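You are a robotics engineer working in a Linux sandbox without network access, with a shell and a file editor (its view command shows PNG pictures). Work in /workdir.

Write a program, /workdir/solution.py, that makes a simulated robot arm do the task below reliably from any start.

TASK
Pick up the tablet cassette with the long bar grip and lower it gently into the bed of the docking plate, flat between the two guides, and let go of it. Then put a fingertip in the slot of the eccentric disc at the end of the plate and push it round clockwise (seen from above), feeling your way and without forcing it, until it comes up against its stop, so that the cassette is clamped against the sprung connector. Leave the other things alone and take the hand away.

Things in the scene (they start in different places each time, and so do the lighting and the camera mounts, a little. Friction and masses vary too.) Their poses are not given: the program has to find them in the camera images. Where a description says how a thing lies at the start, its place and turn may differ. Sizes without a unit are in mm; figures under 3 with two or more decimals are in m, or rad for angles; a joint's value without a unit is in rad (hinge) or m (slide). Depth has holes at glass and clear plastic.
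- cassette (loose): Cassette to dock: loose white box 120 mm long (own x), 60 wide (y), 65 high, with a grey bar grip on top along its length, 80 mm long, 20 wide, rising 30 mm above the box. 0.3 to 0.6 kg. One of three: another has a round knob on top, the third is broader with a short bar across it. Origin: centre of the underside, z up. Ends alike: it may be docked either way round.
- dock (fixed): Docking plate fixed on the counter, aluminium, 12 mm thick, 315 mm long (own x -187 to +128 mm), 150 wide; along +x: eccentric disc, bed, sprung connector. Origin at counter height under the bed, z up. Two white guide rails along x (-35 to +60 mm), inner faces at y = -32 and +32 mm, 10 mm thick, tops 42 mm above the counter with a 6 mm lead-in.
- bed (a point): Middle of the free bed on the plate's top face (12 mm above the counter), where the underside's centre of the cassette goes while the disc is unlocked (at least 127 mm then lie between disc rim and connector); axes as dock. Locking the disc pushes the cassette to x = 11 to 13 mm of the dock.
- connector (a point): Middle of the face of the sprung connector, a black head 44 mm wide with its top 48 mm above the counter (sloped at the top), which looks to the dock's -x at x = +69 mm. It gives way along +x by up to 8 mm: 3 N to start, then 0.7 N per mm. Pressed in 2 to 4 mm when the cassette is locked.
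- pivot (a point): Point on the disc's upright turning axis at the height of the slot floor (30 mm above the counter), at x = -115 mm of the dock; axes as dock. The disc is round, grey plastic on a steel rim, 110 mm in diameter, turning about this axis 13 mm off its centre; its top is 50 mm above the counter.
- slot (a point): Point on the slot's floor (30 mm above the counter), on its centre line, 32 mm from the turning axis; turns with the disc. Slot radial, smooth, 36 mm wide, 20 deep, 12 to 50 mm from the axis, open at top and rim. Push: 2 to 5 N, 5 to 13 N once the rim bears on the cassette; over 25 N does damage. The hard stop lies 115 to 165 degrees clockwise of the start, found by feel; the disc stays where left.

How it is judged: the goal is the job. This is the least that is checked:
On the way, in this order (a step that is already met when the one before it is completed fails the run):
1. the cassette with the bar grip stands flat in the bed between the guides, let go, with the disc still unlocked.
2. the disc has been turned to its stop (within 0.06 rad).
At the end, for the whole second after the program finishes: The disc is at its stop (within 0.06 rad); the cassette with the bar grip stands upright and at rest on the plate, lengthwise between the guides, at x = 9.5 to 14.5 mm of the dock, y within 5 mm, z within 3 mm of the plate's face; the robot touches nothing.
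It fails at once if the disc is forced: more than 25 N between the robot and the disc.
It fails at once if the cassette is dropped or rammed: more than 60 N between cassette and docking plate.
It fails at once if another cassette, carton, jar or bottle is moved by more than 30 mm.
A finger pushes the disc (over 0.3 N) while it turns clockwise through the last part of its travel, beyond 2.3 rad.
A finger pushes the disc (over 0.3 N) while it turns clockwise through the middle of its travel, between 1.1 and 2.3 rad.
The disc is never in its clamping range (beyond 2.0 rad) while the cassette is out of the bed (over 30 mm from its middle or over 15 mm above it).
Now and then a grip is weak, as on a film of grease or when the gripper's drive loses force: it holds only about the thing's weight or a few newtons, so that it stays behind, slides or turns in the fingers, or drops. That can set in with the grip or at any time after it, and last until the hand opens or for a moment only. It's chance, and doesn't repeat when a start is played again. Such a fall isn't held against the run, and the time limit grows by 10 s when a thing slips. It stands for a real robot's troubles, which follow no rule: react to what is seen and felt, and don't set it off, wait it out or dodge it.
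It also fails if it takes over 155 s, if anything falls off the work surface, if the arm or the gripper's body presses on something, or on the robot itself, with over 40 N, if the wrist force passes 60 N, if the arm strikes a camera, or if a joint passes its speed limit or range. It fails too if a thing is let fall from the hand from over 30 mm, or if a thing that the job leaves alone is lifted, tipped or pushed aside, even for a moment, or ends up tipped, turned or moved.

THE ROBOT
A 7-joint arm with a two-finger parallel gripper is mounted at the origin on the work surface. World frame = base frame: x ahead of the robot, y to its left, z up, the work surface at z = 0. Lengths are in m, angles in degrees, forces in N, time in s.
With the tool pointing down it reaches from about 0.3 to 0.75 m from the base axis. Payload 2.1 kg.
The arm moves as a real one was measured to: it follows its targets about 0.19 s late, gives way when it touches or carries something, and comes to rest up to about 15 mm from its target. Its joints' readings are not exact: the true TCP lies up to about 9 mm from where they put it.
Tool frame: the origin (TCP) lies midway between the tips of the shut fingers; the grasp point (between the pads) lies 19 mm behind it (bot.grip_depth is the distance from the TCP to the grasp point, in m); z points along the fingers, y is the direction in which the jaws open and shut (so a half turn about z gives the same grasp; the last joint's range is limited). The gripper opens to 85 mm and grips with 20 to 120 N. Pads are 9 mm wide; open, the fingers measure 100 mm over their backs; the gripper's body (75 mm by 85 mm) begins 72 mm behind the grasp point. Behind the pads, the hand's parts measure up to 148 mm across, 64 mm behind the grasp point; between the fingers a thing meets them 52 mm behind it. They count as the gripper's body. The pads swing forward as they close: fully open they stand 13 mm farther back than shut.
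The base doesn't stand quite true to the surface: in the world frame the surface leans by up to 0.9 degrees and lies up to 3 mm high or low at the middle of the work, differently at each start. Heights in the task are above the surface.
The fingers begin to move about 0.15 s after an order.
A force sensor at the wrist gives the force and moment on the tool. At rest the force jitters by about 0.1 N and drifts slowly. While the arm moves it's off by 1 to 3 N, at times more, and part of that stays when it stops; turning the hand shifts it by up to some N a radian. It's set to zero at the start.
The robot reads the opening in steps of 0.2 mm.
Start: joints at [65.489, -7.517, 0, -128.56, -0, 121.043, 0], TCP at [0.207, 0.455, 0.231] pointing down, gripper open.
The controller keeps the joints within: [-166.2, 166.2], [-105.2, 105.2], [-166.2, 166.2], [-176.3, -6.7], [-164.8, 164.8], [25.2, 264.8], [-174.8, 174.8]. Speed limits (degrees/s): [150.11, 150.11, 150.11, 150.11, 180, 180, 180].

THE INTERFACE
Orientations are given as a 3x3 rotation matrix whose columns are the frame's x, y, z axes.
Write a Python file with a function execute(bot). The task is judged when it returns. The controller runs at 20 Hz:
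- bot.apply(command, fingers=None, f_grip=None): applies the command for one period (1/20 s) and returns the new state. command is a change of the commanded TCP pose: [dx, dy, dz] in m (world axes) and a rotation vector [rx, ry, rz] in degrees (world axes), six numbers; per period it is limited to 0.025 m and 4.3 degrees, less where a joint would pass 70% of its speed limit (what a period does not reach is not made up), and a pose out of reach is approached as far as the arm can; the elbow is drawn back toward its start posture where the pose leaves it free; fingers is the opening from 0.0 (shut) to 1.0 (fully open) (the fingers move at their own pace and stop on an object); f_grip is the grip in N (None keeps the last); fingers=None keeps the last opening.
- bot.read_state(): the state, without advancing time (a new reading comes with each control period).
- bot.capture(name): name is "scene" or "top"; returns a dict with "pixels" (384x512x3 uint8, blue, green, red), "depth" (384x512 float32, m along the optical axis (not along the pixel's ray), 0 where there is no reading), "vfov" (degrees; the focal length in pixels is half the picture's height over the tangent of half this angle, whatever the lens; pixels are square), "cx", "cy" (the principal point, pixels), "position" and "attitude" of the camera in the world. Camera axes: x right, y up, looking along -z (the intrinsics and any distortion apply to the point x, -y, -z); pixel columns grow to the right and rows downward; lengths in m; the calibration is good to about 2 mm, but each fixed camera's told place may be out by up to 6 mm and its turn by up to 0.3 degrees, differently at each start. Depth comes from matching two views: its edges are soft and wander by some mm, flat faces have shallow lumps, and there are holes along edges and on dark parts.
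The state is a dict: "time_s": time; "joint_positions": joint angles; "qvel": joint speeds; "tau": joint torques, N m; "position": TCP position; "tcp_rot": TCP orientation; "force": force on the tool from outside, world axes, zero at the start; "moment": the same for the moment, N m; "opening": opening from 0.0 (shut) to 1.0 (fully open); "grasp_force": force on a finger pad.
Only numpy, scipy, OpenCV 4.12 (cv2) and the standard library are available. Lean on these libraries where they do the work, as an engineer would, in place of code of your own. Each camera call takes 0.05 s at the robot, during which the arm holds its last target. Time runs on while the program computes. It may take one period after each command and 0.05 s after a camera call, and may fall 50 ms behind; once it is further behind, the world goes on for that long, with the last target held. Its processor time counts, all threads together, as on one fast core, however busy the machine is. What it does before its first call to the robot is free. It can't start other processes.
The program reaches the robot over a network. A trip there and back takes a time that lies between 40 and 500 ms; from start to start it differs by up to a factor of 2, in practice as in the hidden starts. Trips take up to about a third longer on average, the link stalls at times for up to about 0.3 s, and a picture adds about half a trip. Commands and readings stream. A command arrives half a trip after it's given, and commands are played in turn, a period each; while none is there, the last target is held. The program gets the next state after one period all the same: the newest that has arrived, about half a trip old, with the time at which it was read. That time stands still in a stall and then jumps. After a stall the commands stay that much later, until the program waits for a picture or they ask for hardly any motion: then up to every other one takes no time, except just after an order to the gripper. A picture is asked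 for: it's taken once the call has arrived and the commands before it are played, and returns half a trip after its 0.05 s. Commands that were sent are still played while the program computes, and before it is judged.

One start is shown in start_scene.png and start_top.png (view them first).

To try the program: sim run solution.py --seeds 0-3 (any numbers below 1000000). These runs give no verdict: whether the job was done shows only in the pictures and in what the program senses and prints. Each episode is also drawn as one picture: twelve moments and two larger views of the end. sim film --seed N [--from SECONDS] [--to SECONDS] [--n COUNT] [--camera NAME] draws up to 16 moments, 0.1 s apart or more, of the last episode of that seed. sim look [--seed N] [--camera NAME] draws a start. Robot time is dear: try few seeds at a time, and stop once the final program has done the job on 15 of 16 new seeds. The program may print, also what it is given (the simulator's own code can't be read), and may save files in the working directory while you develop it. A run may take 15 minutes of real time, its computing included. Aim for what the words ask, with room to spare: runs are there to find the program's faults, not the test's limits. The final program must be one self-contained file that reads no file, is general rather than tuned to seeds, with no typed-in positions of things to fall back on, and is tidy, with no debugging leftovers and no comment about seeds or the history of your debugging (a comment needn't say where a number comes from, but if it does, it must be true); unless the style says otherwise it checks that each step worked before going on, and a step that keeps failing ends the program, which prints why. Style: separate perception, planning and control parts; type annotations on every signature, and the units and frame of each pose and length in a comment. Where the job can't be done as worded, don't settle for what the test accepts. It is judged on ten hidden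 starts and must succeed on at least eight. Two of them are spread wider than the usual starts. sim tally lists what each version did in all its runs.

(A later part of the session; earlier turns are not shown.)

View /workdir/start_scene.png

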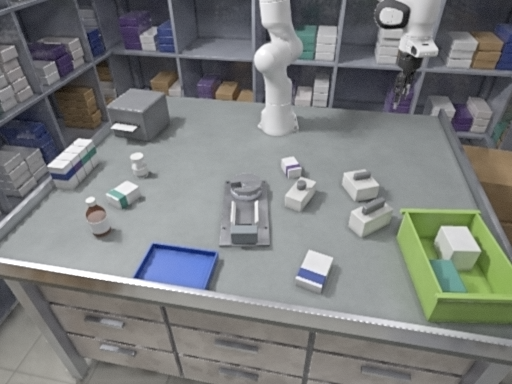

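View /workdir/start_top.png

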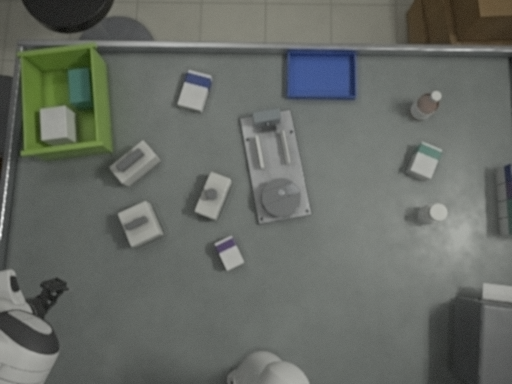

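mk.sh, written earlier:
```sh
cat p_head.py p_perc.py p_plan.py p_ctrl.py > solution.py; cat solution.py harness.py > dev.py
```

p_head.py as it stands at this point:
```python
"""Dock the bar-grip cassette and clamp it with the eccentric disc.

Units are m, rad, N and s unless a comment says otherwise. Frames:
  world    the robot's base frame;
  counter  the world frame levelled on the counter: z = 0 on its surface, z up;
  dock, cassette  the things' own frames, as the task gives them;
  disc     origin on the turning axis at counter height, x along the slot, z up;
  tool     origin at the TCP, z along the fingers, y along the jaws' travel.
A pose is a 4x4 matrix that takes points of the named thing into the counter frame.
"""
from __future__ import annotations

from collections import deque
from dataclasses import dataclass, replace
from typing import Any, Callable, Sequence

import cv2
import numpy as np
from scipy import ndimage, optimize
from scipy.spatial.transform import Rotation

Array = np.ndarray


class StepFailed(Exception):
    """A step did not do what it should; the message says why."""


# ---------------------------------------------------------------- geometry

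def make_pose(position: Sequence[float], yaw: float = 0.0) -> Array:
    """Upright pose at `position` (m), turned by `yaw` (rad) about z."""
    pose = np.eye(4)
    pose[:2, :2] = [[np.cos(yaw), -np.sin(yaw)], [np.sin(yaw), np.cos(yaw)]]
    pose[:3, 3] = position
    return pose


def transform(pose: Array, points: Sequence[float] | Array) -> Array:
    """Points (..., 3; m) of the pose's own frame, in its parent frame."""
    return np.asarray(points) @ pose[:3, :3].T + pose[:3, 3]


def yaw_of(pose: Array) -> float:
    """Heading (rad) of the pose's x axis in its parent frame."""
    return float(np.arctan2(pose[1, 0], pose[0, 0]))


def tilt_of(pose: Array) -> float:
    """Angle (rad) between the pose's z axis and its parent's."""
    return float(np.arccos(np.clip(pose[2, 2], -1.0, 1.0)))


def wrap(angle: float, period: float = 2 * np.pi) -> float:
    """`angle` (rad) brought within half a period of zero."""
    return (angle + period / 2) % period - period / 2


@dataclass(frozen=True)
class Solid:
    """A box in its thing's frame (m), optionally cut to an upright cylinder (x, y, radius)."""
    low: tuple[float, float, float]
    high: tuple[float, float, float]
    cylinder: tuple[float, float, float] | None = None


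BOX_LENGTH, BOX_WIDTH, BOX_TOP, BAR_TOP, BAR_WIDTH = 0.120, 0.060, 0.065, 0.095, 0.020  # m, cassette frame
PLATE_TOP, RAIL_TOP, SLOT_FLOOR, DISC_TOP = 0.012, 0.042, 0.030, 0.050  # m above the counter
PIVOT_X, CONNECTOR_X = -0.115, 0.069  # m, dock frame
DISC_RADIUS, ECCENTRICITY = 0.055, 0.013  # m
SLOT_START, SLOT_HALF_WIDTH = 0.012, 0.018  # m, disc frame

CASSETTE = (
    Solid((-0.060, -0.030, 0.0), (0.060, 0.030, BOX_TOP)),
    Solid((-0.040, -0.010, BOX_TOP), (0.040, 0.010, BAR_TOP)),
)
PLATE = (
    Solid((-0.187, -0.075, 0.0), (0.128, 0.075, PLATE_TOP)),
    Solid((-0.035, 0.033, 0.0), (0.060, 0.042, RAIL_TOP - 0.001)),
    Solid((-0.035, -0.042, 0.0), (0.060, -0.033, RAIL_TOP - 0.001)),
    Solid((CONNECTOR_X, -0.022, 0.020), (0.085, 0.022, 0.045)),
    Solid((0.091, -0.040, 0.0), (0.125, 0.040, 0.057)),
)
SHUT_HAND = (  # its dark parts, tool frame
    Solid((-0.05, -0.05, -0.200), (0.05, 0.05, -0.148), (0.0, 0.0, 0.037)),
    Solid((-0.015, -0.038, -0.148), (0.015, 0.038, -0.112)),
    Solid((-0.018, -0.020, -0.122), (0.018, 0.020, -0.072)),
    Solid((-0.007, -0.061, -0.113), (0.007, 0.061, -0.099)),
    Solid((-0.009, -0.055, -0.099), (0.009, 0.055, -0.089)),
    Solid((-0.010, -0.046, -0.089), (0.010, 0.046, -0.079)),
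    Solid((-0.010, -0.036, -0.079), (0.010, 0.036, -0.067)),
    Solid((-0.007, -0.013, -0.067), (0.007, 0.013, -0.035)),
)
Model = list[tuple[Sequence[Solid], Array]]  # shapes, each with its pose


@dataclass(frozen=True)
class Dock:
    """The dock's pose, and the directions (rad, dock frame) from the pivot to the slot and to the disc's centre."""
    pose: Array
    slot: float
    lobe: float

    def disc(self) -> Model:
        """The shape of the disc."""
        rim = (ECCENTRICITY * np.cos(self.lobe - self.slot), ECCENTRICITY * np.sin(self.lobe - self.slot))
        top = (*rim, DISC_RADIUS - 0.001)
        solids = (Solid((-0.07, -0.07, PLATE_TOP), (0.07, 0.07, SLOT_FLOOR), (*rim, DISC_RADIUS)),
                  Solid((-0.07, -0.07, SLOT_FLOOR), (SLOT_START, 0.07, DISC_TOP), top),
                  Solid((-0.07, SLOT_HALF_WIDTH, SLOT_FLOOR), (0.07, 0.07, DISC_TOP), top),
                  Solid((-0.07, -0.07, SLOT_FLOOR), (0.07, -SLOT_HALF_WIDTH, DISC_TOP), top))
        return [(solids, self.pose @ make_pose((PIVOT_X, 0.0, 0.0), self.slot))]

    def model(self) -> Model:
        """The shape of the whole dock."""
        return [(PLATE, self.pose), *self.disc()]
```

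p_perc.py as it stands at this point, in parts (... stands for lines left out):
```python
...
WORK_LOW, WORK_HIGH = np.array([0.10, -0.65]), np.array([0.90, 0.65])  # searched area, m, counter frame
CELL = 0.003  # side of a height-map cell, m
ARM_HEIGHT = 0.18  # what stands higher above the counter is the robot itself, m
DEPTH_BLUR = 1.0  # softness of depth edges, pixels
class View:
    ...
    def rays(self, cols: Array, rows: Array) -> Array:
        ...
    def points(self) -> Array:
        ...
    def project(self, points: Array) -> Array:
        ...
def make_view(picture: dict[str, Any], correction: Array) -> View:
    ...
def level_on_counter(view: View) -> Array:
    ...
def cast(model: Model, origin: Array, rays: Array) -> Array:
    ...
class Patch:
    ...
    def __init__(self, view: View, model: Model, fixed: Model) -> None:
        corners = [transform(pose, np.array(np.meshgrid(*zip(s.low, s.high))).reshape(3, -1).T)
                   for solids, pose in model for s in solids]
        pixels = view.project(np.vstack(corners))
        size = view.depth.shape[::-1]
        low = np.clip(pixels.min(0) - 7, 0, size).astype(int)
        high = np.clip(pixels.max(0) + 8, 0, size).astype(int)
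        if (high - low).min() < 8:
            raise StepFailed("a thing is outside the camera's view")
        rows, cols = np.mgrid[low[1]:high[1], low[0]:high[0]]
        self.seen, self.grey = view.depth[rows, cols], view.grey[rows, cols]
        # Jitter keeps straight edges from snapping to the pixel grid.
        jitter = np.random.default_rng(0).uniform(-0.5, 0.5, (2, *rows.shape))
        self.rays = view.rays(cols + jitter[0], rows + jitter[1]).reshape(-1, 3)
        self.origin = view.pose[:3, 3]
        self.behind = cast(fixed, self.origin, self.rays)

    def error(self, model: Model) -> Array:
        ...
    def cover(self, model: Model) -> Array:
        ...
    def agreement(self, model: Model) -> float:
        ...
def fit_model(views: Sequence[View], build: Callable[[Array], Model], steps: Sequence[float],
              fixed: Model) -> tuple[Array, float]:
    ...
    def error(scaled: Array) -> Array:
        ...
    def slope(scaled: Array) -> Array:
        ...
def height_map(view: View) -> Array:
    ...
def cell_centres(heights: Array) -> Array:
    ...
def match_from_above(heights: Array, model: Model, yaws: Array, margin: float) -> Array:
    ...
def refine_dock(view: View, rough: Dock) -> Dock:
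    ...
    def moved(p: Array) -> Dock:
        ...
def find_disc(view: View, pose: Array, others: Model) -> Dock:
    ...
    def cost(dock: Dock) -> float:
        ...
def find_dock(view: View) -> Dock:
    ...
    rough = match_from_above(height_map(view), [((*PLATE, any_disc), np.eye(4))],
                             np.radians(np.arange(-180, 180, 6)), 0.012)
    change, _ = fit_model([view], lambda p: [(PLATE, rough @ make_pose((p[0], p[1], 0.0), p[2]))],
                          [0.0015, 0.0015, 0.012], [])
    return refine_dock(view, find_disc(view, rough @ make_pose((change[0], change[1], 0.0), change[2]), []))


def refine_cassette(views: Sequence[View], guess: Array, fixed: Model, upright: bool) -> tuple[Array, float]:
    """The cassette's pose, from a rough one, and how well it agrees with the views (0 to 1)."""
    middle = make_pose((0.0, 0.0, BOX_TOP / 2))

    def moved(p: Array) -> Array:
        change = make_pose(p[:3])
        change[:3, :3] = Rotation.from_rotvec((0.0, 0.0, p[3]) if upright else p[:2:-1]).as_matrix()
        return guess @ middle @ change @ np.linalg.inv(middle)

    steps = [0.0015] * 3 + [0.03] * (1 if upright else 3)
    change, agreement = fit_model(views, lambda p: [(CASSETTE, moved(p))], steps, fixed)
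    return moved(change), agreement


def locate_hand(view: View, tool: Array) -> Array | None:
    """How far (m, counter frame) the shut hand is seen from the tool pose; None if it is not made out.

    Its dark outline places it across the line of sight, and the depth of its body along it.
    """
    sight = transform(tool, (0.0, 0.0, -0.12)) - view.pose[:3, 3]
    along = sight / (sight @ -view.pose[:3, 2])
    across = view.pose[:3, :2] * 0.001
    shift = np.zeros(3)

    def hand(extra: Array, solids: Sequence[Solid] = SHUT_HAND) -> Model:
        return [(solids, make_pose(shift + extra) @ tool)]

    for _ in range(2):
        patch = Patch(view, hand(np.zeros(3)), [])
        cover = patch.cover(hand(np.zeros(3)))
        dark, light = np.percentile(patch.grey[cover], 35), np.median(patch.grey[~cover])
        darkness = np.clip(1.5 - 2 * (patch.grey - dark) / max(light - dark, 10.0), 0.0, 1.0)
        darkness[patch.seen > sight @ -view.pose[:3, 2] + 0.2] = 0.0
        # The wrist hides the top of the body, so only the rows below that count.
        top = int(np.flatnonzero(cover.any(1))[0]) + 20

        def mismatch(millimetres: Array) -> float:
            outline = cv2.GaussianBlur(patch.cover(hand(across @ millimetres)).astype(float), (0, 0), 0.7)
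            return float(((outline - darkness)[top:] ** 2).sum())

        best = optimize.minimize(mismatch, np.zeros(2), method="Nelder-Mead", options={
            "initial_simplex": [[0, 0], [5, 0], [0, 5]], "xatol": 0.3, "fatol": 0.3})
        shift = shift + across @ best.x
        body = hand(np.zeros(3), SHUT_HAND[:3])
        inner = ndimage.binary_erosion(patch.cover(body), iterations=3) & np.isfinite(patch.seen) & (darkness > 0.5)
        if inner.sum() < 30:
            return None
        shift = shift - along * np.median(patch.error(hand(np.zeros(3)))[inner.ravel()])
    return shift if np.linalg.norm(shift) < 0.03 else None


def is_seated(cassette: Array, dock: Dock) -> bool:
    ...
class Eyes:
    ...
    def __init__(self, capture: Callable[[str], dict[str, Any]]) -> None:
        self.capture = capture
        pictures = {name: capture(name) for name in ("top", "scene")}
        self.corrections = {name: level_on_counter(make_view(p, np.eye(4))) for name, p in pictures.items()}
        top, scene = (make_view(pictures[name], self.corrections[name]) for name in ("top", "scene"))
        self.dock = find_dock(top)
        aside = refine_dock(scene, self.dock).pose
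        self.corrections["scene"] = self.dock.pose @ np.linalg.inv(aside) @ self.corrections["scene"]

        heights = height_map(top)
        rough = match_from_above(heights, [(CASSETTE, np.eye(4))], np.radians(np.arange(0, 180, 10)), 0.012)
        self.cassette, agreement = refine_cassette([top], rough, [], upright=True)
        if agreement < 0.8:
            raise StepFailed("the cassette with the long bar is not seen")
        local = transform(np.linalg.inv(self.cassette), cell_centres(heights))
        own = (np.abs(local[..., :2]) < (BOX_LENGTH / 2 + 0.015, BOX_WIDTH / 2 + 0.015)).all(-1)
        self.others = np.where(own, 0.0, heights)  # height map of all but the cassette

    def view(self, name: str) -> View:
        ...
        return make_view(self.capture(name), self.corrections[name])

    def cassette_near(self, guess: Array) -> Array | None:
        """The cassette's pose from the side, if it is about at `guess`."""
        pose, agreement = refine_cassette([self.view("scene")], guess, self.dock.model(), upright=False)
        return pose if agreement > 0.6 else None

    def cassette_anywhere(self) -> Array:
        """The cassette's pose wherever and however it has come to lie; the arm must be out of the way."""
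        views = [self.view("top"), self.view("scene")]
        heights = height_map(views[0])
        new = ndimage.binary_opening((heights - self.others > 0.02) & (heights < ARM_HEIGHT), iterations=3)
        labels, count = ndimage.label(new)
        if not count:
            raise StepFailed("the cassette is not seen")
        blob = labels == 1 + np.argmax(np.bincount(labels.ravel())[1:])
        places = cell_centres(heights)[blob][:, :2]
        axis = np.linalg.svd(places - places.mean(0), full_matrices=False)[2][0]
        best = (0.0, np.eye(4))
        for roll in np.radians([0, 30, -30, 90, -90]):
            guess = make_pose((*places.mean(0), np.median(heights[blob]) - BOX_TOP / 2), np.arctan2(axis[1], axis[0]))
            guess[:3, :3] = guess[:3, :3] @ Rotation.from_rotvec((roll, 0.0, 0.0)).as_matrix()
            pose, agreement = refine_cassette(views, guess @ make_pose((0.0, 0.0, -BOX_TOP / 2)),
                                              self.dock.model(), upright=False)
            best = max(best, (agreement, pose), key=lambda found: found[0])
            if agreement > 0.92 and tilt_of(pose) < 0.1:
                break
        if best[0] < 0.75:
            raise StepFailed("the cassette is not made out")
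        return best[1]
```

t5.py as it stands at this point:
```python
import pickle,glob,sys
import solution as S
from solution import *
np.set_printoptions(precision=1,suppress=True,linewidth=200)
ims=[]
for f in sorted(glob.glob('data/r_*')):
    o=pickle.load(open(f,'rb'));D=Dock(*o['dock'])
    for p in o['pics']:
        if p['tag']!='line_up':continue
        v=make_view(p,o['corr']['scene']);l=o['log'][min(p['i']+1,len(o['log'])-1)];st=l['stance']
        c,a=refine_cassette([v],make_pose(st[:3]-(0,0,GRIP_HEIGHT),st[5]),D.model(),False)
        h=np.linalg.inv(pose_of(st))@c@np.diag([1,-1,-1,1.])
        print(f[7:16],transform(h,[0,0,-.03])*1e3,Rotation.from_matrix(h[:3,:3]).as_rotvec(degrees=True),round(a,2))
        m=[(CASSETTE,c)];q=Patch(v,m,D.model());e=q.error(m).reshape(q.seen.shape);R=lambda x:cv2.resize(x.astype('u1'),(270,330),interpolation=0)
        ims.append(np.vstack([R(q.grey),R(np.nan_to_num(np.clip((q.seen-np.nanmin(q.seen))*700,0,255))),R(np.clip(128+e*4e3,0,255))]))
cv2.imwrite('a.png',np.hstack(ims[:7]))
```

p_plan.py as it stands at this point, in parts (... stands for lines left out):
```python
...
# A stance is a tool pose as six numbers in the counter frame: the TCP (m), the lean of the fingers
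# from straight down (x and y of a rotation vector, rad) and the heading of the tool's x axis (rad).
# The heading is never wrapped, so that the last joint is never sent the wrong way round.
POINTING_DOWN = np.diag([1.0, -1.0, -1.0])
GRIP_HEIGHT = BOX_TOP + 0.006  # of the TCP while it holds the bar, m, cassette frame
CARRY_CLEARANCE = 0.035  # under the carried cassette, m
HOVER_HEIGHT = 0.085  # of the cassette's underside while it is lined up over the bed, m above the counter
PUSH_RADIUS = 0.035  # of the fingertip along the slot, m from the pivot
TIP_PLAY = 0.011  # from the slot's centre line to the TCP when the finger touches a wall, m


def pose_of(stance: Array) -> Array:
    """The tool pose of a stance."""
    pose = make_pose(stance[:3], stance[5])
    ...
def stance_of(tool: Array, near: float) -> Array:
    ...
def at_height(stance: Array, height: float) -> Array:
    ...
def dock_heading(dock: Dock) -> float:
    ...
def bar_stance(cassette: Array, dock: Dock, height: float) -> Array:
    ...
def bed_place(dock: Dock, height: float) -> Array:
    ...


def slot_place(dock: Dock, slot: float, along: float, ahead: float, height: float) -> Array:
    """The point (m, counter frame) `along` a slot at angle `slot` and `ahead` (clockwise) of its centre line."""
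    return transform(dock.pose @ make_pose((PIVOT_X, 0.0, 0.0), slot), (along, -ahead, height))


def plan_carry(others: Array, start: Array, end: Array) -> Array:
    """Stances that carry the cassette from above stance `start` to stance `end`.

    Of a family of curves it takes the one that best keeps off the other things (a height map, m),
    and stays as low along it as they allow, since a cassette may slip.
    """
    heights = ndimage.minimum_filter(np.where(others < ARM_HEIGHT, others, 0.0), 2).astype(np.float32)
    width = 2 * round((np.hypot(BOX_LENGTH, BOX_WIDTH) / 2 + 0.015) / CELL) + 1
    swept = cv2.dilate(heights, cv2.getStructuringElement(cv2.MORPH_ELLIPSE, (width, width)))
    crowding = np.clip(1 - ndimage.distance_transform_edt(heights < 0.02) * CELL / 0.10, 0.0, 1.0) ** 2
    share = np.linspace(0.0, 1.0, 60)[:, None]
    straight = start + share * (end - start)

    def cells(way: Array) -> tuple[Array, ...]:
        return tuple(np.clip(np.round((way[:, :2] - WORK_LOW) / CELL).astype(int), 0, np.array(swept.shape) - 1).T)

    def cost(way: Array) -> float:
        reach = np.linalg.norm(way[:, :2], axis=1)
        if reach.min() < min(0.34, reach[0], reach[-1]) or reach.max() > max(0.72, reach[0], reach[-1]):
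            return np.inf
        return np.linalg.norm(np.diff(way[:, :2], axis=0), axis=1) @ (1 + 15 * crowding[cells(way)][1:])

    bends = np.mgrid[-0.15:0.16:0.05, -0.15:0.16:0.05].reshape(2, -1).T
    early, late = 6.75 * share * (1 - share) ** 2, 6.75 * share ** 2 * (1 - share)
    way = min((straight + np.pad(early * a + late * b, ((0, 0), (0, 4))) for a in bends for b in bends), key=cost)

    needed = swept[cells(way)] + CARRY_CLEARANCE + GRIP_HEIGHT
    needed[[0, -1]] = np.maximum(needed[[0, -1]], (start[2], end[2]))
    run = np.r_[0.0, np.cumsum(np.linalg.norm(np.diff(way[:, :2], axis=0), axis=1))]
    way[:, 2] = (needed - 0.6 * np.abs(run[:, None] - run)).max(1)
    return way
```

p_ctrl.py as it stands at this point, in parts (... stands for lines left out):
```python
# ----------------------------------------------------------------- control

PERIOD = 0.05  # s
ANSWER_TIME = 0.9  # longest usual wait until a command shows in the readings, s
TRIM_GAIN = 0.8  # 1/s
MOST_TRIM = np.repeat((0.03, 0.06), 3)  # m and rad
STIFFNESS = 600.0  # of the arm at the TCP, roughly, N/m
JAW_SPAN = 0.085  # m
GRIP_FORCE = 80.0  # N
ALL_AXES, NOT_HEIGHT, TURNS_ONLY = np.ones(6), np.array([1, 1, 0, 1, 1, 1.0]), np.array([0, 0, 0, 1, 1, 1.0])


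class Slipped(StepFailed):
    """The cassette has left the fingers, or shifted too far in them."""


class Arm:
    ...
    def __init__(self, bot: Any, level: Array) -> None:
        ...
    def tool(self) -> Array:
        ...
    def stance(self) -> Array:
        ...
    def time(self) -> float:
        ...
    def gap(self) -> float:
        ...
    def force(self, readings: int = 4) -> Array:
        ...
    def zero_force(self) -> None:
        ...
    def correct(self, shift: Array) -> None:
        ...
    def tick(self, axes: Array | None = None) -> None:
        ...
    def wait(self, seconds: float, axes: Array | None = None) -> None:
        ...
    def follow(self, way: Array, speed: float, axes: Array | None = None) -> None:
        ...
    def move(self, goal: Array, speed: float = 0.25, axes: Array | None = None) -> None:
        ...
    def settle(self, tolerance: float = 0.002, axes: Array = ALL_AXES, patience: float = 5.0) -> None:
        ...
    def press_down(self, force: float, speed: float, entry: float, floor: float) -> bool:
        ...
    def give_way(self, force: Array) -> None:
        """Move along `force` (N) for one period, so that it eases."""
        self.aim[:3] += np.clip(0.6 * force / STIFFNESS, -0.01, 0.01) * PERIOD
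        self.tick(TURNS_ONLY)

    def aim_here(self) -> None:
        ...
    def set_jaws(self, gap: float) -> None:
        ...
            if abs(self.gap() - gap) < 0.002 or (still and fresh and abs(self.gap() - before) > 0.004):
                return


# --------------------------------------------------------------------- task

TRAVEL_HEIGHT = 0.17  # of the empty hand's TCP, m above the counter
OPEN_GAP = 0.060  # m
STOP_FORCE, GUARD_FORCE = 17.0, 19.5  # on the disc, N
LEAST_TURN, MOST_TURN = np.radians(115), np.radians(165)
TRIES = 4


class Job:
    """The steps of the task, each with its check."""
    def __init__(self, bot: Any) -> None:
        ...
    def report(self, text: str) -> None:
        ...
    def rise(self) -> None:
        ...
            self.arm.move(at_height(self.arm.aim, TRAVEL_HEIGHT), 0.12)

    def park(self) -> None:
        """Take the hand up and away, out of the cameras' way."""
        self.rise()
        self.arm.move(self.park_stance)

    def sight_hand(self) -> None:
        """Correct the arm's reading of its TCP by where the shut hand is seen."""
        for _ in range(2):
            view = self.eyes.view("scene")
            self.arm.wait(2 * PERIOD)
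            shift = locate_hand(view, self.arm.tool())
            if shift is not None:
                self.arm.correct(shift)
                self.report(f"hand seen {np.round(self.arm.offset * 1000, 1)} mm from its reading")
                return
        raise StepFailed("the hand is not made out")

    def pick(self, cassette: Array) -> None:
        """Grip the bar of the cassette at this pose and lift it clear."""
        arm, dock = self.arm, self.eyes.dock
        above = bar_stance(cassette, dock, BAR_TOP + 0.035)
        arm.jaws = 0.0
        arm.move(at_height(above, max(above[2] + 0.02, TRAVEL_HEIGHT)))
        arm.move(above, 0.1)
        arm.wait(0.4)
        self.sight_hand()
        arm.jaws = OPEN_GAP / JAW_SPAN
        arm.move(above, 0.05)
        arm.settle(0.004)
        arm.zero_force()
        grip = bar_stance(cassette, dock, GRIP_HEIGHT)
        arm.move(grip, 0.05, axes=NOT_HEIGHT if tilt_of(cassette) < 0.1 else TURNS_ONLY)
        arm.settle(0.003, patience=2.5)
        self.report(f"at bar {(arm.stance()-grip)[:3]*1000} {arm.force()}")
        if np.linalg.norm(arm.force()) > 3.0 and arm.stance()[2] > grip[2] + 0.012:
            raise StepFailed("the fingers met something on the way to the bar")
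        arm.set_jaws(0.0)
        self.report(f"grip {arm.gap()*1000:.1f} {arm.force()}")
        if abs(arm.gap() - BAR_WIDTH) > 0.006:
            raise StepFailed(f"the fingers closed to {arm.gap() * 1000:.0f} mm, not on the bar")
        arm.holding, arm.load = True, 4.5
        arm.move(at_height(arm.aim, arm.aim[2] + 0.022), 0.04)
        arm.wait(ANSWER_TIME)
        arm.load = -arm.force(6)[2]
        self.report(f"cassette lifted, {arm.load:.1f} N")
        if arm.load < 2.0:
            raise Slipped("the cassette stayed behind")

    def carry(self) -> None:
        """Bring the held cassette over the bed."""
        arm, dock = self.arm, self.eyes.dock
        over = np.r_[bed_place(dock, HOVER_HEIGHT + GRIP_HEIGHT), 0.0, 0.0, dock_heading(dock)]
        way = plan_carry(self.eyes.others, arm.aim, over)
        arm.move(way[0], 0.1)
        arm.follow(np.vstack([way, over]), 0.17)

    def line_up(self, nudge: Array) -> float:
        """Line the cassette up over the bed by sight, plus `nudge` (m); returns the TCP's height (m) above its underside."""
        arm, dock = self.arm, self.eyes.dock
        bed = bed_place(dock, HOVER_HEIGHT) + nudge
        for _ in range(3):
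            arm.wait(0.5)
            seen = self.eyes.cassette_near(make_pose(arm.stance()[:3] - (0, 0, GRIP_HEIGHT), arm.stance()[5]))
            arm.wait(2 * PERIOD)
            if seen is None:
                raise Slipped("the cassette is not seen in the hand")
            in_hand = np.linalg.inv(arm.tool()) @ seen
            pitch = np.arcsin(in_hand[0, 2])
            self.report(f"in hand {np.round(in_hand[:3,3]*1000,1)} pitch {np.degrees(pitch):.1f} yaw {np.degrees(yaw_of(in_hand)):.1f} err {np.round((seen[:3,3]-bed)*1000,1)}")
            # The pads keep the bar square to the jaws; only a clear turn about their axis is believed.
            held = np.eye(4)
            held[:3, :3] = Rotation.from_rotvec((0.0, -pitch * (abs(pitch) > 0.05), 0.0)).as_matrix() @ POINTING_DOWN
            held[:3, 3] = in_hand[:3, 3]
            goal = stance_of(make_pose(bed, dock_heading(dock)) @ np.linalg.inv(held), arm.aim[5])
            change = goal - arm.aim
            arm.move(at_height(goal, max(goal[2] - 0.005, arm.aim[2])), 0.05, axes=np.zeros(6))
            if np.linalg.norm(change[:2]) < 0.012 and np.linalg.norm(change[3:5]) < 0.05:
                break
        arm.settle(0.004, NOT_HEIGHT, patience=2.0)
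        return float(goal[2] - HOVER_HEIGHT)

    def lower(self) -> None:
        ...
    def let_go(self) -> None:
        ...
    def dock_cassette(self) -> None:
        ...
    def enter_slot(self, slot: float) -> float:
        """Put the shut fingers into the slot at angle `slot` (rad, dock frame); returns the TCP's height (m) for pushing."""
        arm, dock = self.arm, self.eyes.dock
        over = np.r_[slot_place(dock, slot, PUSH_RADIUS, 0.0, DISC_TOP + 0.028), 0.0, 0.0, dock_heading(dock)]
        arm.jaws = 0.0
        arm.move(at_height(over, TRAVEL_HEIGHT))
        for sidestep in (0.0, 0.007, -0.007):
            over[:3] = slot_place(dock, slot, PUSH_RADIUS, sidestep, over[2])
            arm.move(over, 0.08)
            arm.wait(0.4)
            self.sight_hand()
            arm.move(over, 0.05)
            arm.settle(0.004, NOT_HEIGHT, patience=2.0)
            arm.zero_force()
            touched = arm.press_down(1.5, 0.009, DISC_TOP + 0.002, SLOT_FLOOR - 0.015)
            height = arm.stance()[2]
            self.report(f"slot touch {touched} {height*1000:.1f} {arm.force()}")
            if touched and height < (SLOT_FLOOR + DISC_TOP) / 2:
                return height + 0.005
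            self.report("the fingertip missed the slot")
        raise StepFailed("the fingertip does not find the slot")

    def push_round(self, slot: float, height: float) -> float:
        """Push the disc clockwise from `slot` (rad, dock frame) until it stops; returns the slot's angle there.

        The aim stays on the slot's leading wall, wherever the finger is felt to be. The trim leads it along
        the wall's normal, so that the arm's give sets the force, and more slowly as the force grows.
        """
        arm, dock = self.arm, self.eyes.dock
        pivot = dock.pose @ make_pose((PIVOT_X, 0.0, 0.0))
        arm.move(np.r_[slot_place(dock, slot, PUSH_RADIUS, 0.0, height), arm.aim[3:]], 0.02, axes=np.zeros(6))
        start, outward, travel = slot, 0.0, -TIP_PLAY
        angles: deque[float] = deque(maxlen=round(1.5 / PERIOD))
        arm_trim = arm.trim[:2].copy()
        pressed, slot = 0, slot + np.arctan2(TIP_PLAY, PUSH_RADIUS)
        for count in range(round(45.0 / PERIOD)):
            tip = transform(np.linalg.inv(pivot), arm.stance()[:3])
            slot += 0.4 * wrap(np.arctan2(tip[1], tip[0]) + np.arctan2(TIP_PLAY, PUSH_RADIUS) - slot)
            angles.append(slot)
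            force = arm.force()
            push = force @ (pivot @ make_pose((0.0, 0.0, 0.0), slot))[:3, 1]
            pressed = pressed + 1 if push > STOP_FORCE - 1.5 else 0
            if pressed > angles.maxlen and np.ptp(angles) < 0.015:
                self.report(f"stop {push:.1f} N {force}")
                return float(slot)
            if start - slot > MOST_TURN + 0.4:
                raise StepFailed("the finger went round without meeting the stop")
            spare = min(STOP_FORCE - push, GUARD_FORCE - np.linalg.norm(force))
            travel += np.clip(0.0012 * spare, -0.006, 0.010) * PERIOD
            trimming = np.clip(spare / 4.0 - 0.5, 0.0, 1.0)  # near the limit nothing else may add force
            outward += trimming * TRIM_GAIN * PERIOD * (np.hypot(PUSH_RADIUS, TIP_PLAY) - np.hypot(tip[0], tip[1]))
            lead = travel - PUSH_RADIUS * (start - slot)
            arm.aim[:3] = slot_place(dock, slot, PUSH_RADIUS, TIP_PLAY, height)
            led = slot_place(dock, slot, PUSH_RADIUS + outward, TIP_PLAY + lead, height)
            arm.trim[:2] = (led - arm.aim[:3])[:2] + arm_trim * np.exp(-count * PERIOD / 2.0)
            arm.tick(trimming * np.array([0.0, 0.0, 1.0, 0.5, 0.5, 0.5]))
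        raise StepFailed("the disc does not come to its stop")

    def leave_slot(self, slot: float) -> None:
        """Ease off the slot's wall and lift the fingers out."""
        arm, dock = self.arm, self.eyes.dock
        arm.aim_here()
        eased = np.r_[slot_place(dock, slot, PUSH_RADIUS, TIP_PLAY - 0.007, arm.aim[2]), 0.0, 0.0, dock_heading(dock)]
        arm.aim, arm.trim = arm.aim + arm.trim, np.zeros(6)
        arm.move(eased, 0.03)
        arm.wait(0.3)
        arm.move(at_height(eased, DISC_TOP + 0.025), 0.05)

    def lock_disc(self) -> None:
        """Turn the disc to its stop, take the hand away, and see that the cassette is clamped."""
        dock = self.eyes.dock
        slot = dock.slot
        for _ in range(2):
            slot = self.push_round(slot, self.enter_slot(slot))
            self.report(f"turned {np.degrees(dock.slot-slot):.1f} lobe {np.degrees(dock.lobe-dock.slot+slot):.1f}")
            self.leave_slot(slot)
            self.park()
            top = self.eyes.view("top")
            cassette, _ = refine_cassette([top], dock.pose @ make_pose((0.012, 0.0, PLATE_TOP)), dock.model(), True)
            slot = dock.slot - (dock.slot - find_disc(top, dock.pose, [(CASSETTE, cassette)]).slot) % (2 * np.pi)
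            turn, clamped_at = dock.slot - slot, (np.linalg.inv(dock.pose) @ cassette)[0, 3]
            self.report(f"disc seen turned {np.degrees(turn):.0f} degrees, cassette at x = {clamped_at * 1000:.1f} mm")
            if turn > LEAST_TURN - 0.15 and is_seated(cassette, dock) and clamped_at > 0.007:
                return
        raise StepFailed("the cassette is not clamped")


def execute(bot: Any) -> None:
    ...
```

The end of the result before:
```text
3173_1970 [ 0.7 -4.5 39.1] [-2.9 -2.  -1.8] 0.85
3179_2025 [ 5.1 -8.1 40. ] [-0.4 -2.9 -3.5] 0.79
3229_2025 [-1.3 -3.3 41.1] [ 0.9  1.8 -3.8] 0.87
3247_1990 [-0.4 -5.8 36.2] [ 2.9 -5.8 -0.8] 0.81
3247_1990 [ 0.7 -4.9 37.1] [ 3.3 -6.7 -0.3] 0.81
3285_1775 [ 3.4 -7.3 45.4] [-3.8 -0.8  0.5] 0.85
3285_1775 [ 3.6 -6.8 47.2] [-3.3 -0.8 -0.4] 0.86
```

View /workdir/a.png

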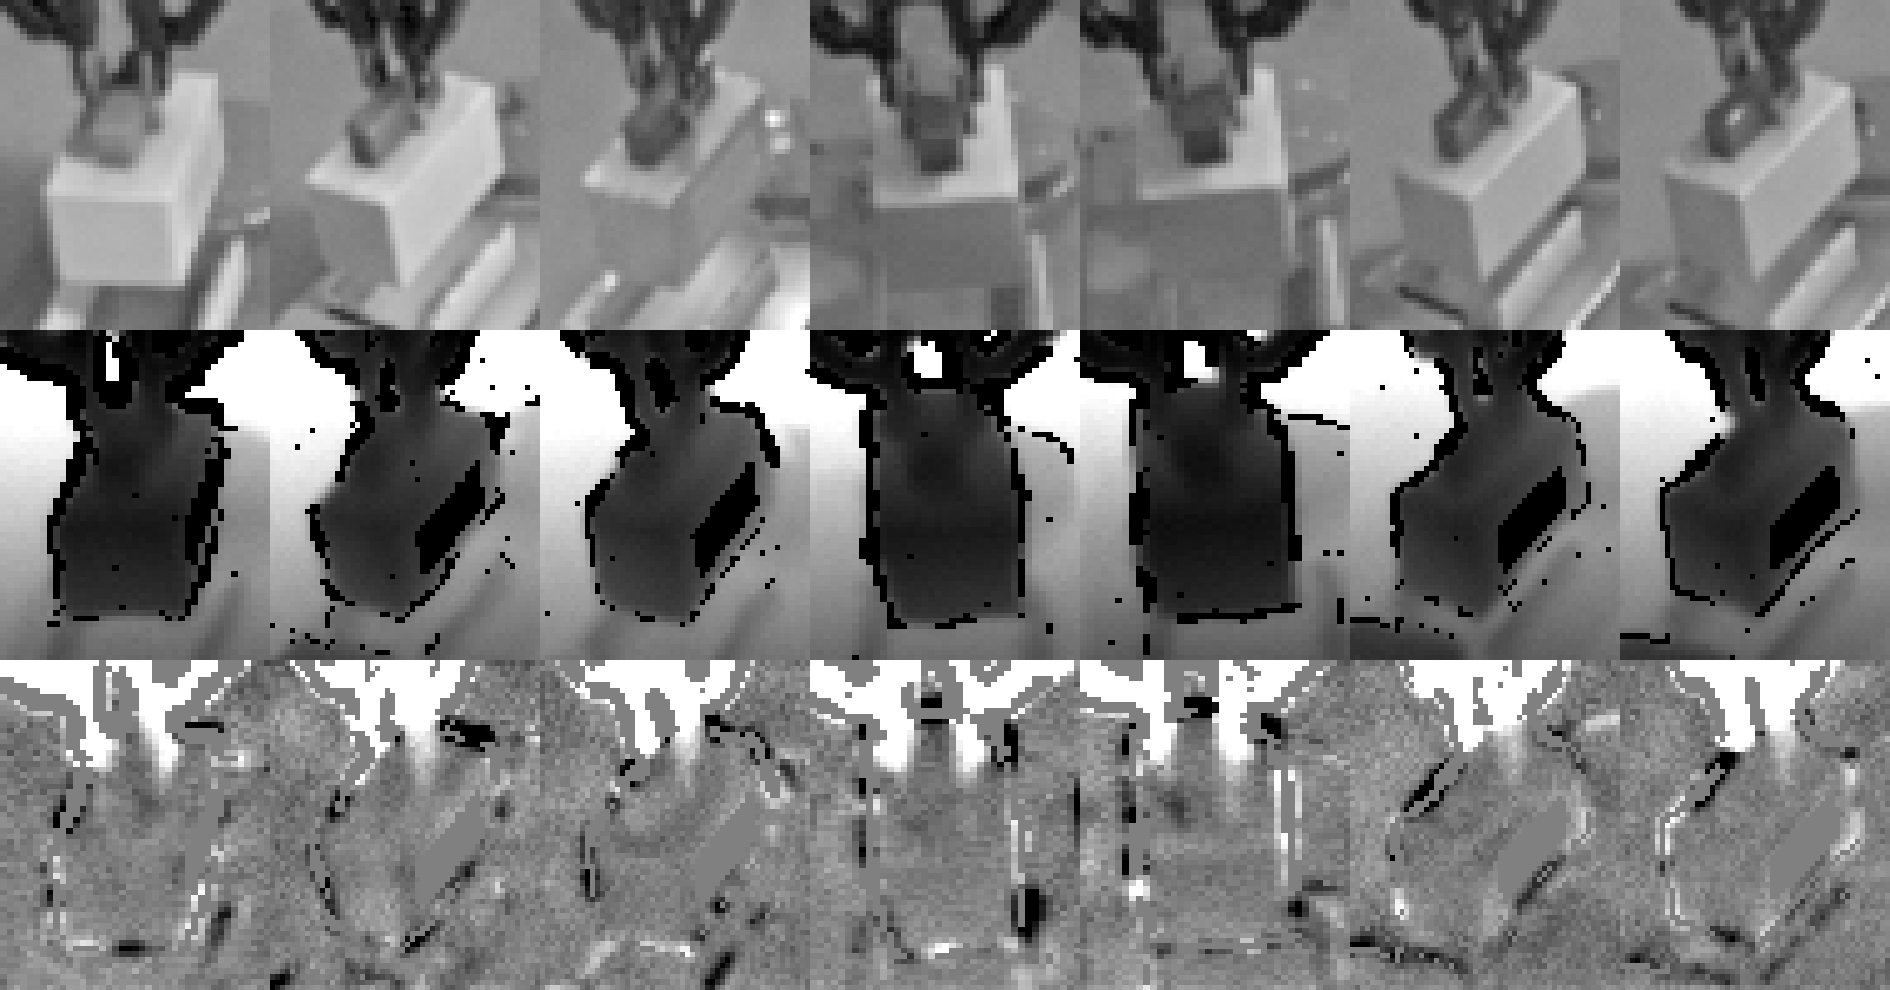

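```bash
cd /workdir; python3 - <<'E'
s=open('p_head.py').read()
s=s.replace("Model = list[",'''GRIPPING_FINGERS = (  # with room to spare, tool frame
    Solid((-0.010, 0.008, -0.065), (0.010, 0.027, 0.002)),
    Solid((-0.010, -0.027, -0.065), (0.010, -0.008, 0.002)),
    Solid((-0.022, -0.070, -0.150), (0.022, 0.070, -0.060)),
)
Model = list[''')
open('p_head.py','w').write(s)
s=open('p_perc.py').read()
a=s.index('def refine_cassette');b=s.index('def locate_hand')
s=s[:a]+'''def refine_cassette(views: Sequence[View], guess: Array, fixed: Model, turns: str) -> tuple[Array, float]:
    """The cassette's pose, from a rough one, and how well it agrees with the views (0 to 1).

    `turns` names the cassette's own axes about which it may differ from the guess, such as "z" or "xyz".
    """
    middle = make_pose((0.0, 0.0, BOX_TOP / 2))
    axes = np.eye(3)[["xyz".index(name) for name in turns]]

    def moved(p: Array) -> Array:
        change = make_pose(p[:3])
        change[:3, :3] = Rotation.from_rotvec(p[3:] @ axes).as_matrix()
        return guess @ middle @ change @ np.linalg.inv(middle)

    change, agreement = fit_model(views, lambda p: [(CASSETTE, moved(p))], [0.0015] * 3 + [0.03] * len(turns), fixed)
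    return moved(change), agreement


def blank_out(view: View, model: Model) -> View:
    """The view with a hole where the model stands."""
    patch = Patch(view, model, [])
    depth = view.depth.copy()
    depth[patch.window][ndimage.binary_dilation(patch.cover(model))] = np.nan
    return replace(view, depth=depth)


'''+s[b:]
s=s.replace('''        rows, cols = np.mgrid[low[1]:high[1], low[0]:high[0]]
        self.seen, self.grey = view.depth[rows, cols], view.grey[rows, cols]
''','''        self.window = np.s_[low[1]:high[1], low[0]:high[0]]
        self.seen, self.grey = view.depth[self.window], view.grey[self.window]
        rows, cols = np.mgrid[self.window]
''')
s=s.replace("upright=True",'"z"').replace("upright=False",'"xyz"')
s=s.replace('''    def cassette_anywhere''','''    def cassette_in_hand(self, view: View, tool: Array) -> Array | None:
        """The held cassette's pose in the tool frame; None if it is not seen there.

        The pads keep the bar square to the jaws, so it can only have slid, or turned about their axis.
        """
        view = blank_out(view, [(GRIPPING_FINGERS, tool)])
        square = tool @ make_pose((0.0, 0.0, GRIP_HEIGHT))
        square[:3, :3] = square[:3, :3] @ POINTING_DOWN
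        pose, agreement = refine_cassette([view], square, self.dock.model(), "y")
        if tilt_of(np.linalg.inv(square) @ pose) < 0.09:  # no more than the cameras' own error
            square[:3, 3] = pose[:3, 3]
            pose, agreement = refine_cassette([view], square, self.dock.model(), "")
        return np.linalg.inv(tool) @ pose if agreement > 0.7 else None

    def cassette_anywhere''')
open('p_perc.py','w').write(s)
s=open('t5.py').read()
s=s[:s.index("        c,a=refine")]+'''        v=blank_out(v,[(GRIPPING_FINGERS,pose_of(st))])
        for turns in('xyz','y',''):
            c,a=refine_cassette([v],pose_of(st)@make_pose((0,0,GRIP_HEIGHT))@np.diag([1,-1,-1,1.]),D.model(),turns)
            h=np.linalg.inv(pose_of(st))@c@np.diag([1,-1,-1,1.])
            print(f[7:16],h[:3,3]*1e3,Rotation.from_matrix(h[:3,:3]).as_rotvec(degrees=True),round(a,2),end=' | ')
        print()
'''
open('t5.py','w').write(s)
E
sh mk.sh; python3 t5.py
```

```text
3173_1970 [ 0.6 -4.4 70.1] [-1.2 -0.5 -1.9] 0.94 | 3173_1970 [ 0.2 -5.5 71.3] [-0.  -0.2 -0. ] 0.93 | 3173_1970 [ 0.3 -5.4 71.4] [ 0. -0. -0.] 0.93 | 
3179_2025 [ 2.9 -7.5 69.9] [-0.9 -3.3 -3.4] 0.87 | 3179_2025 [ 4.8 -8.9 73. ] [ 0.  -0.8 -0. ] 0.86 | 3179_2025 [ 5.6 -8.8 72.2] [ 0.  0. -0.] 0.87 | 
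3229_2025 [-0.9 -3.4 71.2] [ 0.1  2.  -3.5] 0.94 | 3229_2025 [-2.4 -3.6 71.9] [-0.  0. -0.] 0.92 | 3229_2025 [-2.9 -3.1 72.4] [-0. -0.  0.] 0.94 | 
3247_1990 [-1.3 -4.7 68.1] [-0.1 -2.8 -2. ] 0.92 | 3247_1990 [-1.7 -5.4 68.4] [-0.  -3.3 -0. ] 0.91 | 3247_1990 [-0.3 -5.5 69.1] [ 0. -0. -0.] 0.91 | 
3247_1990 [ 1.8 -7.1 70.7] [2.  0.5 1. ] 0.94 | 3247_1990 [ 0.9 -5.8 69.7] [ 0.  -1.4 -0. ] 0.94 | 3247_1990 [ 1.7 -5.9 69.8] [ 0. -0. -0.] 0.94 | 
3285_1775 [ 3.2 -4.1 77.3] [-5.4  0.6  0.1] 0.92 | 3285_1775 [ 4.6 -7.6 76.8] [-0.   1.9 -0. ] 0.89 | 3285_1775 [ 3.2 -7.4 77.1] [ 0. -0.  0.] 0.89 | 
3285_1775 [ 3.9 -5.7 77.5] [-2.4  0.8 -0. ] 0.91 | 3285_1775 [ 4.5 -7.1 77.7] [0.  2.2 0. ] 0.89 | 3285_1775 [ 3.4 -7.  77.2] [0. 0. 0.] 0.9 |
```

```bash
cd /workdir; python3 - <<'E'
s=open('p_plan.py').read()
s=s.replace("PUSH_RADIUS = 0.035","PUSH_RADIUS = 0.032")
open('p_plan.py','w').write(s)
s=open('p_ctrl.py').read()
def rep(name,nxt,new):
    global s
    a=s.index('    def '+name+'(');b=s.index('def '+nxt+'(');b=s.rfind('\n',0,b)+1;s=s[:a]+new+'\n'+s[b:]
rep('line_up','lower','''    def line_up(self, nudge: Array) -> float:
        """Line the held cassette up over the bed by sight, plus `nudge` (m, counter frame).

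        Returns the TCP's height (m) above the cassette's underside.
        """
        arm, dock = self.arm, self.eyes.dock
        bed = make_pose(bed_place(dock, HOVER_HEIGHT) + nudge, dock_heading(dock))
        for _ in range(3):
            arm.wait(0.5)
            held = self.eyes.cassette_in_hand(self.still_view(), arm.tool())
            if held is None:
                raise Slipped("the cassette is not seen in the hand")
            goal = stance_of(bed @ np.linalg.inv(held), arm.aim[5])
            self.report(f"in hand {np.round(held[:3,3]*1000,1)} lean {np.degrees(goal[3:5])}")
            change = goal - arm.aim
            arm.move(at_height(goal, max(goal[2] - 0.005, arm.aim[2])), 0.05, axes=NO_AXES)
            if np.linalg.norm(change[:2]) < 0.015 and np.linalg.norm(change[3:5]) < 0.09:
                break
        arm.settle(0.004, NOT_HEIGHT, patience=2.0)
        return float(goal[2] - HOVER_HEIGHT)
''')
rep('sight_hand','pick','''    def still_view(self) -> View:
        """A view from the side, with the arm's reading brought up to the same moment."""
        view = self.eyes.view("scene")
        self.arm.wait(2 * PERIOD)
        return view

    def sight_hand(self) -> None:
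        """Correct the arm's reading of its TCP by where the shut hand is seen."""
        for _ in range(2):
            self.arm.wait(0.4)
            shift = locate_hand(self.still_view(), self.arm.tool())
            if shift is not None:
                self.arm.correct(shift)
                self.report(f"hand seen {np.round(self.arm.offset * 1000, 1)} mm from its reading")
                return
        raise StepFailed("the hand is not made out")
''')
s=s.replace("        arm.wait(0.4)\n        self.sight_hand()","        self.sight_hand()").replace("            arm.wait(0.4)\n            self.sight_hand()","            self.sight_hand()")
s=s.replace("ALL_AXES, NOT_HEIGHT, TURNS_ONLY = np.ones(6), np.array([1, 1, 0, 1, 1, 1.0]), np.array([0, 0, 0, 1, 1, 1.0])","ALL_AXES, NO_AXES = np.ones(6), np.zeros(6)  # masks over a stance\nNOT_HEIGHT, TURNS_ONLY = np.array([1, 1, 0, 1, 1, 1]), np.array([0, 0, 0, 1, 1, 1])")
s=s.replace("OPEN_GAP = 0.060","OPEN_GAP = 0.054")
rep('push_round','leave_slot','''    def push_round(self, slot: float, height: float) -> None:
        """Push the disc clockwise from `slot` (rad, dock frame) with the TCP at `height` (m), until it stops.

        The aim stays on the slot's leading wall, wherever the finger is felt to be. The trim leads it along
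        the wall's normal, so that the arm's give sets the force, and ever more slowly as the force grows.
        """
        arm, dock = self.arm, self.eyes.dock
        arm.move(np.r_[slot_place(dock, slot, PUSH_RADIUS, 0.0, height), arm.aim[3:]], 0.02, axes=NO_AXES)
        first_trim = arm.trim[:2].copy()
        start = slot = felt_slot(dock, arm.stance())[0]
        travel, outward, pressed = 0.0, 0.0, 0
        recent: deque[float] = deque(maxlen=round(1.2 / PERIOD))
        for count in range(round(40.0 / PERIOD)):
            angle, along = felt_slot(dock, arm.stance())
            slot += 0.5 * wrap(angle - slot)
            recent.append(slot)
            if start - slot > MOST_TURN + 0.7 or along > PUSH_RADIUS + 0.022 or arm.stance()[2] > DISC_TOP:
                raise StepFailed("the fingertip has left the slot")

            sideways, push, lift = arm.force() @ (dock.pose @ make_pose((0.0, 0.0, 0.0), slot))[:3, :3]
            spare = min(STOP_FORCE - push, GUARD_FORCE - np.linalg.norm(arm.force()))
            pressed = pressed + 1 if spare < 1.5 and push > TURNING_FORCE else 0
            if pressed > len(recent) and np.ptp(recent) < 0.015:
                self.report(f"stop felt at {push:.1f} N {arm.force()} along {along*1000:.1f} turn {np.degrees(dock.slot-slot):.1f}")
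                return
            travel += np.clip(0.0012 * spare, -0.006, 0.0075) * PERIOD

            # With force to spare the finger is held on its circle; near the limit it gives way along the wall.
            hold = np.clip(spare / 4.0 - 0.5, 0.0, 1.0)
            ease = (1 - hold) * YIELD_GAIN / STIFFNESS * PERIOD
            outward += hold * TRIM_GAIN * PERIOD * (PUSH_RADIUS - along) + ease * sideways
            arm.trim[2] += ease * lift
            arm.aim[:3] = slot_place(dock, slot, PUSH_RADIUS, TIP_PLAY, height)
            led = slot_place(dock, slot, PUSH_RADIUS + outward + 0.4 * (PUSH_RADIUS - along),
                             TIP_PLAY + travel - PUSH_RADIUS * (start - slot), height)
            arm.trim[:2] = (led - arm.aim[:3])[:2] + first_trim * np.exp(-count * PERIOD / 2.0)
            arm.tick(hold * np.array([0.0, 0.0, 1.0, 0.5, 0.5, 0.5]))
        raise StepFailed("the disc does not come to its stop")
''')
rep('leave_slot','execute','''    def leave_slot(self) -> None:
        """Ease off the slot's wall and lift the fingers out."""
        arm, dock = self.arm, self.eyes.dock
        slot, along = felt_slot(dock, arm.stance())
        eased = np.r_[slot_place(dock, slot, along, TIP_PLAY - 0.007, arm.stance()[2] + 0.003),
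                      0.0, 0.0, dock_heading(dock)]
        arm.aim, arm.trim = arm.aim + arm.trim, np.zeros(6)
        arm.move(eased, 0.03)
        arm.wait(0.3)
        arm.move(at_height(eased, DISC_TOP + 0.030), 0.05)

    def lock_disc(self) -> None:
        """Turn the disc to its stop, take the hand away, and see that the cassette is clamped."""
        dock = self.eyes.dock
        slot = dock.slot
        for _ in range(2):
            try:
                self.push_round(slot, self.enter_slot(slot))
                stopped = True
            except StepFailed as trouble:
                self.report(str(trouble))
                stopped = False
            self.leave_slot()
            self.park()
            slot, cassette = self.eyes.slot_and_cassette()
            turn, clamped_at = np.pi + wrap(dock.slot - slot - np.pi + 0.5) - 0.5, (np.linalg.inv(dock.pose) @ cassette)[0, 3]
            self.report(f"disc seen turned {np.degrees(turn):.0f} degrees, cassette at x = {clamped_at * 1000:.1f} mm")
            if not is_seated(cassette, dock):
                raise StepFailed("the cassette has come out of the bed")
            if stopped and turn > LEAST_TURN - 0.15 and clamped_at > 0.007:
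                return
        raise StepFailed("the cassette is not clamped")

''')
s=s.replace("STOP_FORCE, GUARD_FORCE = 17.0, 19.5  # on the disc, N","TURNING_FORCE = 13.0  # most that the disc needs before its stop, N\nSTOP_FORCE, GUARD_FORCE = 17.0, 19.5  # most that is put on it: square to the slot's wall, and in all, N")
s=s.replace("0.6 * force / STIFFNESS","YIELD_GAIN * force / STIFFNESS").replace("MOST_TRIM =","YIELD_GAIN = 0.6  # 1/s\nMOST_TRIM =")
open('p_ctrl.py','w').write(s)
s=open('p_plan.py').read()
s=s.replace('''def plan_carry''','''def felt_slot(dock: Dock, stance: Array) -> tuple[float, float]:
    """The slot's angle (rad, dock frame) if the finger is on its leading wall, and how far (m) along it that is."""
    x, y, _ = transform(np.linalg.inv(dock.pose), stance[:3]) - (PIVOT_X, 0.0, 0.0)
    along = np.sqrt(max(x * x + y * y - TIP_PLAY ** 2, SLOT_START ** 2))
    return float(np.arctan2(y, x) + np.arctan2(TIP_PLAY, along)), float(along)


def plan_carry''')
open('p_plan.py','w').write(s)
s=open('p_perc.py').read()
s=s.replace('''    def cassette_anywhere''','''    def slot_and_cassette(self) -> tuple[float, Array]:
        """The slot's angle (rad, dock frame) and the docked cassette's pose; the arm must be out of the way."""
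        top = self.view("top")
        cassette, agreement = refine_cassette([top], self.dock.pose @ make_pose((0.008, 0.0, PLATE_TOP)),
                                              self.dock.model(), "z")
        if agreement < 0.7:
            raise StepFailed("the cassette is not seen on the dock")
        return find_disc(top, self.dock.pose, [(CASSETTE, cassette)]).slot, cassette

    def cassette_anywhere''')
open('p_perc.py','w').write(s)
E
sh mk.sh; sim run dev.py --seeds 5-10
```

```text
seed 5: ran (84.07 s, 0.89 s of it while the program computed)
  peaks (forces smoothed over 0.04 s; joint_speed as a share of its limit): {'wrist_N': 16.56, 'joint_speed': 0.24}
  printed:
      6.4 s  hand seen [-6.9 -2.3 -7.5] mm from its reading
     12.1 s  at bar [1.18 1.3  2.13] [ 0.08 -0.12  0.2 ]
     13.2 s  grip 16.6 [-0.69 -0.93  1.53]
     15.1 s  cassette lifted, 4.7 N
     21.3 s  in hand [-0.2 -8.3 72. ] lean [-0.  0.]
     32.0 s  touch True underside 12.1 F [-1.01  0.58  7.29] moved [ 1.14 -0.54]
     36.0 s  seen [ 5.03 -0.61 10.09] 2.2585416940227336
     36.0 s  the cassette stands in the bed
     40.7 s  hand seen [-3.2  2.8 -8. ] mm from its reading
     48.7 s  slot touch True 28.8 [-1.76  0.9   5.  ]
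     73.6 s  stop felt at 16.2 N [-15.42   5.15   0.6 ] along 29.8 turn 166.2
     81.7 s  disc seen turned 168 degrees, cassette at x = 8.9 mm
     81.7 s  done
    log 3219_1857
seed 6: ran (80.23 s, 0.74 s of it while the program computed)
  peaks (forces smoothed over 0.04 s; joint_speed as a share of its limit): {'wrist_N': 16.82, 'joint_speed': 0.27}
  printed:
      5.7 s  hand seen [-5.8  2.3 -2.4] mm from its reading
     11.5 s  at bar [1.76 0.92 2.17] [-0.09 -0.01  0.07]
     12.6 s  grip 16.8 [-0.76 -0.51  1.34]
     14.5 s  cassette lifted, 4.6 N
     20.6 s  in hand [ 2.1 -4.4 69.3] lean [ 0. -0.]
     30.6 s  touch True underside 11.1 F [-1.6   0.27  7.35] moved [ 0.08 -0.55]
     34.6 s  seen [ 3.2   0.39 11.08] 1.8628643901031996
     34.6 s  the cassette stands in the bed
     39.0 s  hand seen [-2.3  4.6  2.2] mm from its reading
     46.6 s  slot touch True 32.8 [-1.36  0.69  4.36]
     70.0 s  stop felt at 16.1 N [-16.09   0.4    0.81] along 30.9 turn 150.0
     77.8 s  disc seen turned 150 degrees, cassette at x = 13.0 mm
     77.8 s  done
    log 3612_1929
seed 7: ran (79.67 s, 0.82 s of it while the program computed)
  peaks (forces smoothed over 0.04 s; joint_speed as a share of its limit): {'wrist_N': 18.14, 'joint_speed': 0.33}
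  printed:
      7.2 s  hand seen [-5.7 -0.3 -3.9] mm from its reading
     13.3 s  at bar [2.19 1.07 1.56] [ 0.24 -0.01  0.02]
     14.7 s  grip 16.8 [-0.68 -0.37  2.09]
     16.5 s  cassette lifted, 4.4 N
     21.3 s  in hand [ 4.4 -7.3 69.9] lean [-0.  0.]
     31.3 s  touch True underside 11.6 F [-1.66  0.64  7.07] moved [1.39 0.15]
     35.3 s  seen [ 1.1   0.17 11.46] 2.2613515506892314
     35.3 s  the cassette stands in the bed
     39.7 s  hand seen [-2.   1.6 -4.3] mm from its reading
     47.7 s  slot touch True 29.5 [-1.25  0.43  4.15]
     69.5 s  stop felt at 16.6 N [-14.    -8.84   0.01] along 33.4 turn 132.1
     77.2 s  disc seen turned 134 degrees, cassette at x = 11.7 mm
     77.2 s  done
    log 3006_1791
seed 8: ran (80.42 s, 0.75 s of it while the program computed)
  peaks (forces smoothed over 0.04 s; joint_speed as a share of its limit): {'wrist_N': 16.38, 'joint_speed': 0.22}
  printed:
      5.5 s  hand seen [-9.2 -0.5  1.3] mm from its reading
     12.6 s  at bar [ 1.9   0.98 -3.4 ] [ 0.06  0.   -0.06]
     13.8 s  grip 17.0 [-0.21  0.03  1.33]
     15.6 s  cassette lifted, 4.9 N
     20.7 s  in hand [-1.9 -0.4 65.3] lean [ 0. -0.]
     32.0 s  touch True underside 12.1 F [-1.28  0.43  7.51] moved [ 0.88 -0.36]
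     36.0 s  seen [ 5.98 -0.47 11.43] 1.8966699522649149
     36.0 s  the cassette stands in the bed
     40.2 s  hand seen [-3.  -0.8  2.6] mm from its reading
     48.0 s  slot touch True 29.8 [-1.58  0.4   4.83]
     70.6 s  stop felt at 16.0 N [-15.25  -4.91   0.7 ] along 31.0 turn 144.2
     78.2 s  disc seen turned 147 degrees, cassette at x = 11.9 mm
     78.2 s  done
    log 3473_1937
seed 9: ran (72.96 s, 0.8 s of it while the program computed)
  peaks (forces smoothed over 0.04 s; joint_speed as a share of its limit): {'wrist_N': 17.46, 'joint_speed': 0.23}
  printed:
      4.7 s  hand seen [-1.6  1.2  0.9] mm from its reading
      7.9 s  at bar [ 1.01 -1.21  0.64] [-0.06  0.05 -0.26]
      8.9 s  grip 16.8 [-0.44 -0.15  1.4 ]
     10.8 s  cassette lifted, 4.2 N
     16.5 s  in hand [-1.3 -7.3 71. ] lean [-0.  0.]
     26.1 s  touch True underside 12.8 F [-1.31  0.64  6.69] moved [ 0.64 -0.24]
     30.0 s  seen [ 7.6   0.81 10.31] 2.539586988035867
     30.0 s  the cassette stands in the bed
     34.0 s  hand seen [ 4.5  4.5 -0.6] mm from its reading
     42.3 s  slot touch True 29.6 [-1.26  0.43  3.82]
     63.4 s  stop felt at 16.5 N [-11.02 -12.38   1.96] along 36.0 turn 157.9
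     70.7 s  disc seen turned 162 degrees, cassette at x = 11.6 mm
     70.7 s  done
    log 3332_2019
seed 10: ran (79.91 s, 0.82 s of it while the program computed)
  peaks (forces smoothed over 0.04 s; joint_speed as a share of its limit): {'wrist_N': 16.4, 'joint_speed': 0.34}
  printed:
      7.1 s  hand seen [-7.7  1.6 -5.2] mm from its reading
     12.9 s  at bar [2.61 0.98 0.91] [0.33 0.1  0.22]
     14.0 s  grip 17.0 [-0.06  0.01  0.34]
     15.8 s  cassette lifted, 3.4 N
     21.1 s  in hand [ 7.6 -8.2 72.3] lean [0. 0.]
     30.8 s  touch True underside 11.1 F [-1.07  0.67  6.18] moved [ 0.91 -0.49]
     34.8 s  seen [4.4  1.19 9.88] 2.349228433982669
     34.8 s  the cassette stands in the bed
     39.0 s  hand seen [ 1.6  3.2 -8.8] mm from its reading
     48.9 s  slot touch True 31.0 [-1.37  0.51  3.99]
     69.9 s  stop felt at 16.3 N [-14.69  -7.05   0.63] along 32.3 turn 130.1
     77.6 s  disc seen turned 131 degrees, cassette at x = 10.1 mm
     77.6 s  done
    log 3599_2083
seed 5 drawn, picture: /workdir/pics/film_19_5.png
seed 6 drawn, picture: /workdir/pics/film_19_6.png
seed 7 drawn, picture: /workdir/pics/film_19_7.png
seed 8 drawn, picture: /workdir/pics/film_19_8.png
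seed 9 drawn, picture: /workdir/pics/film_19_9.png
seed 10 drawn, picture: /workdir/pics/film_19_10.png
6 run
```

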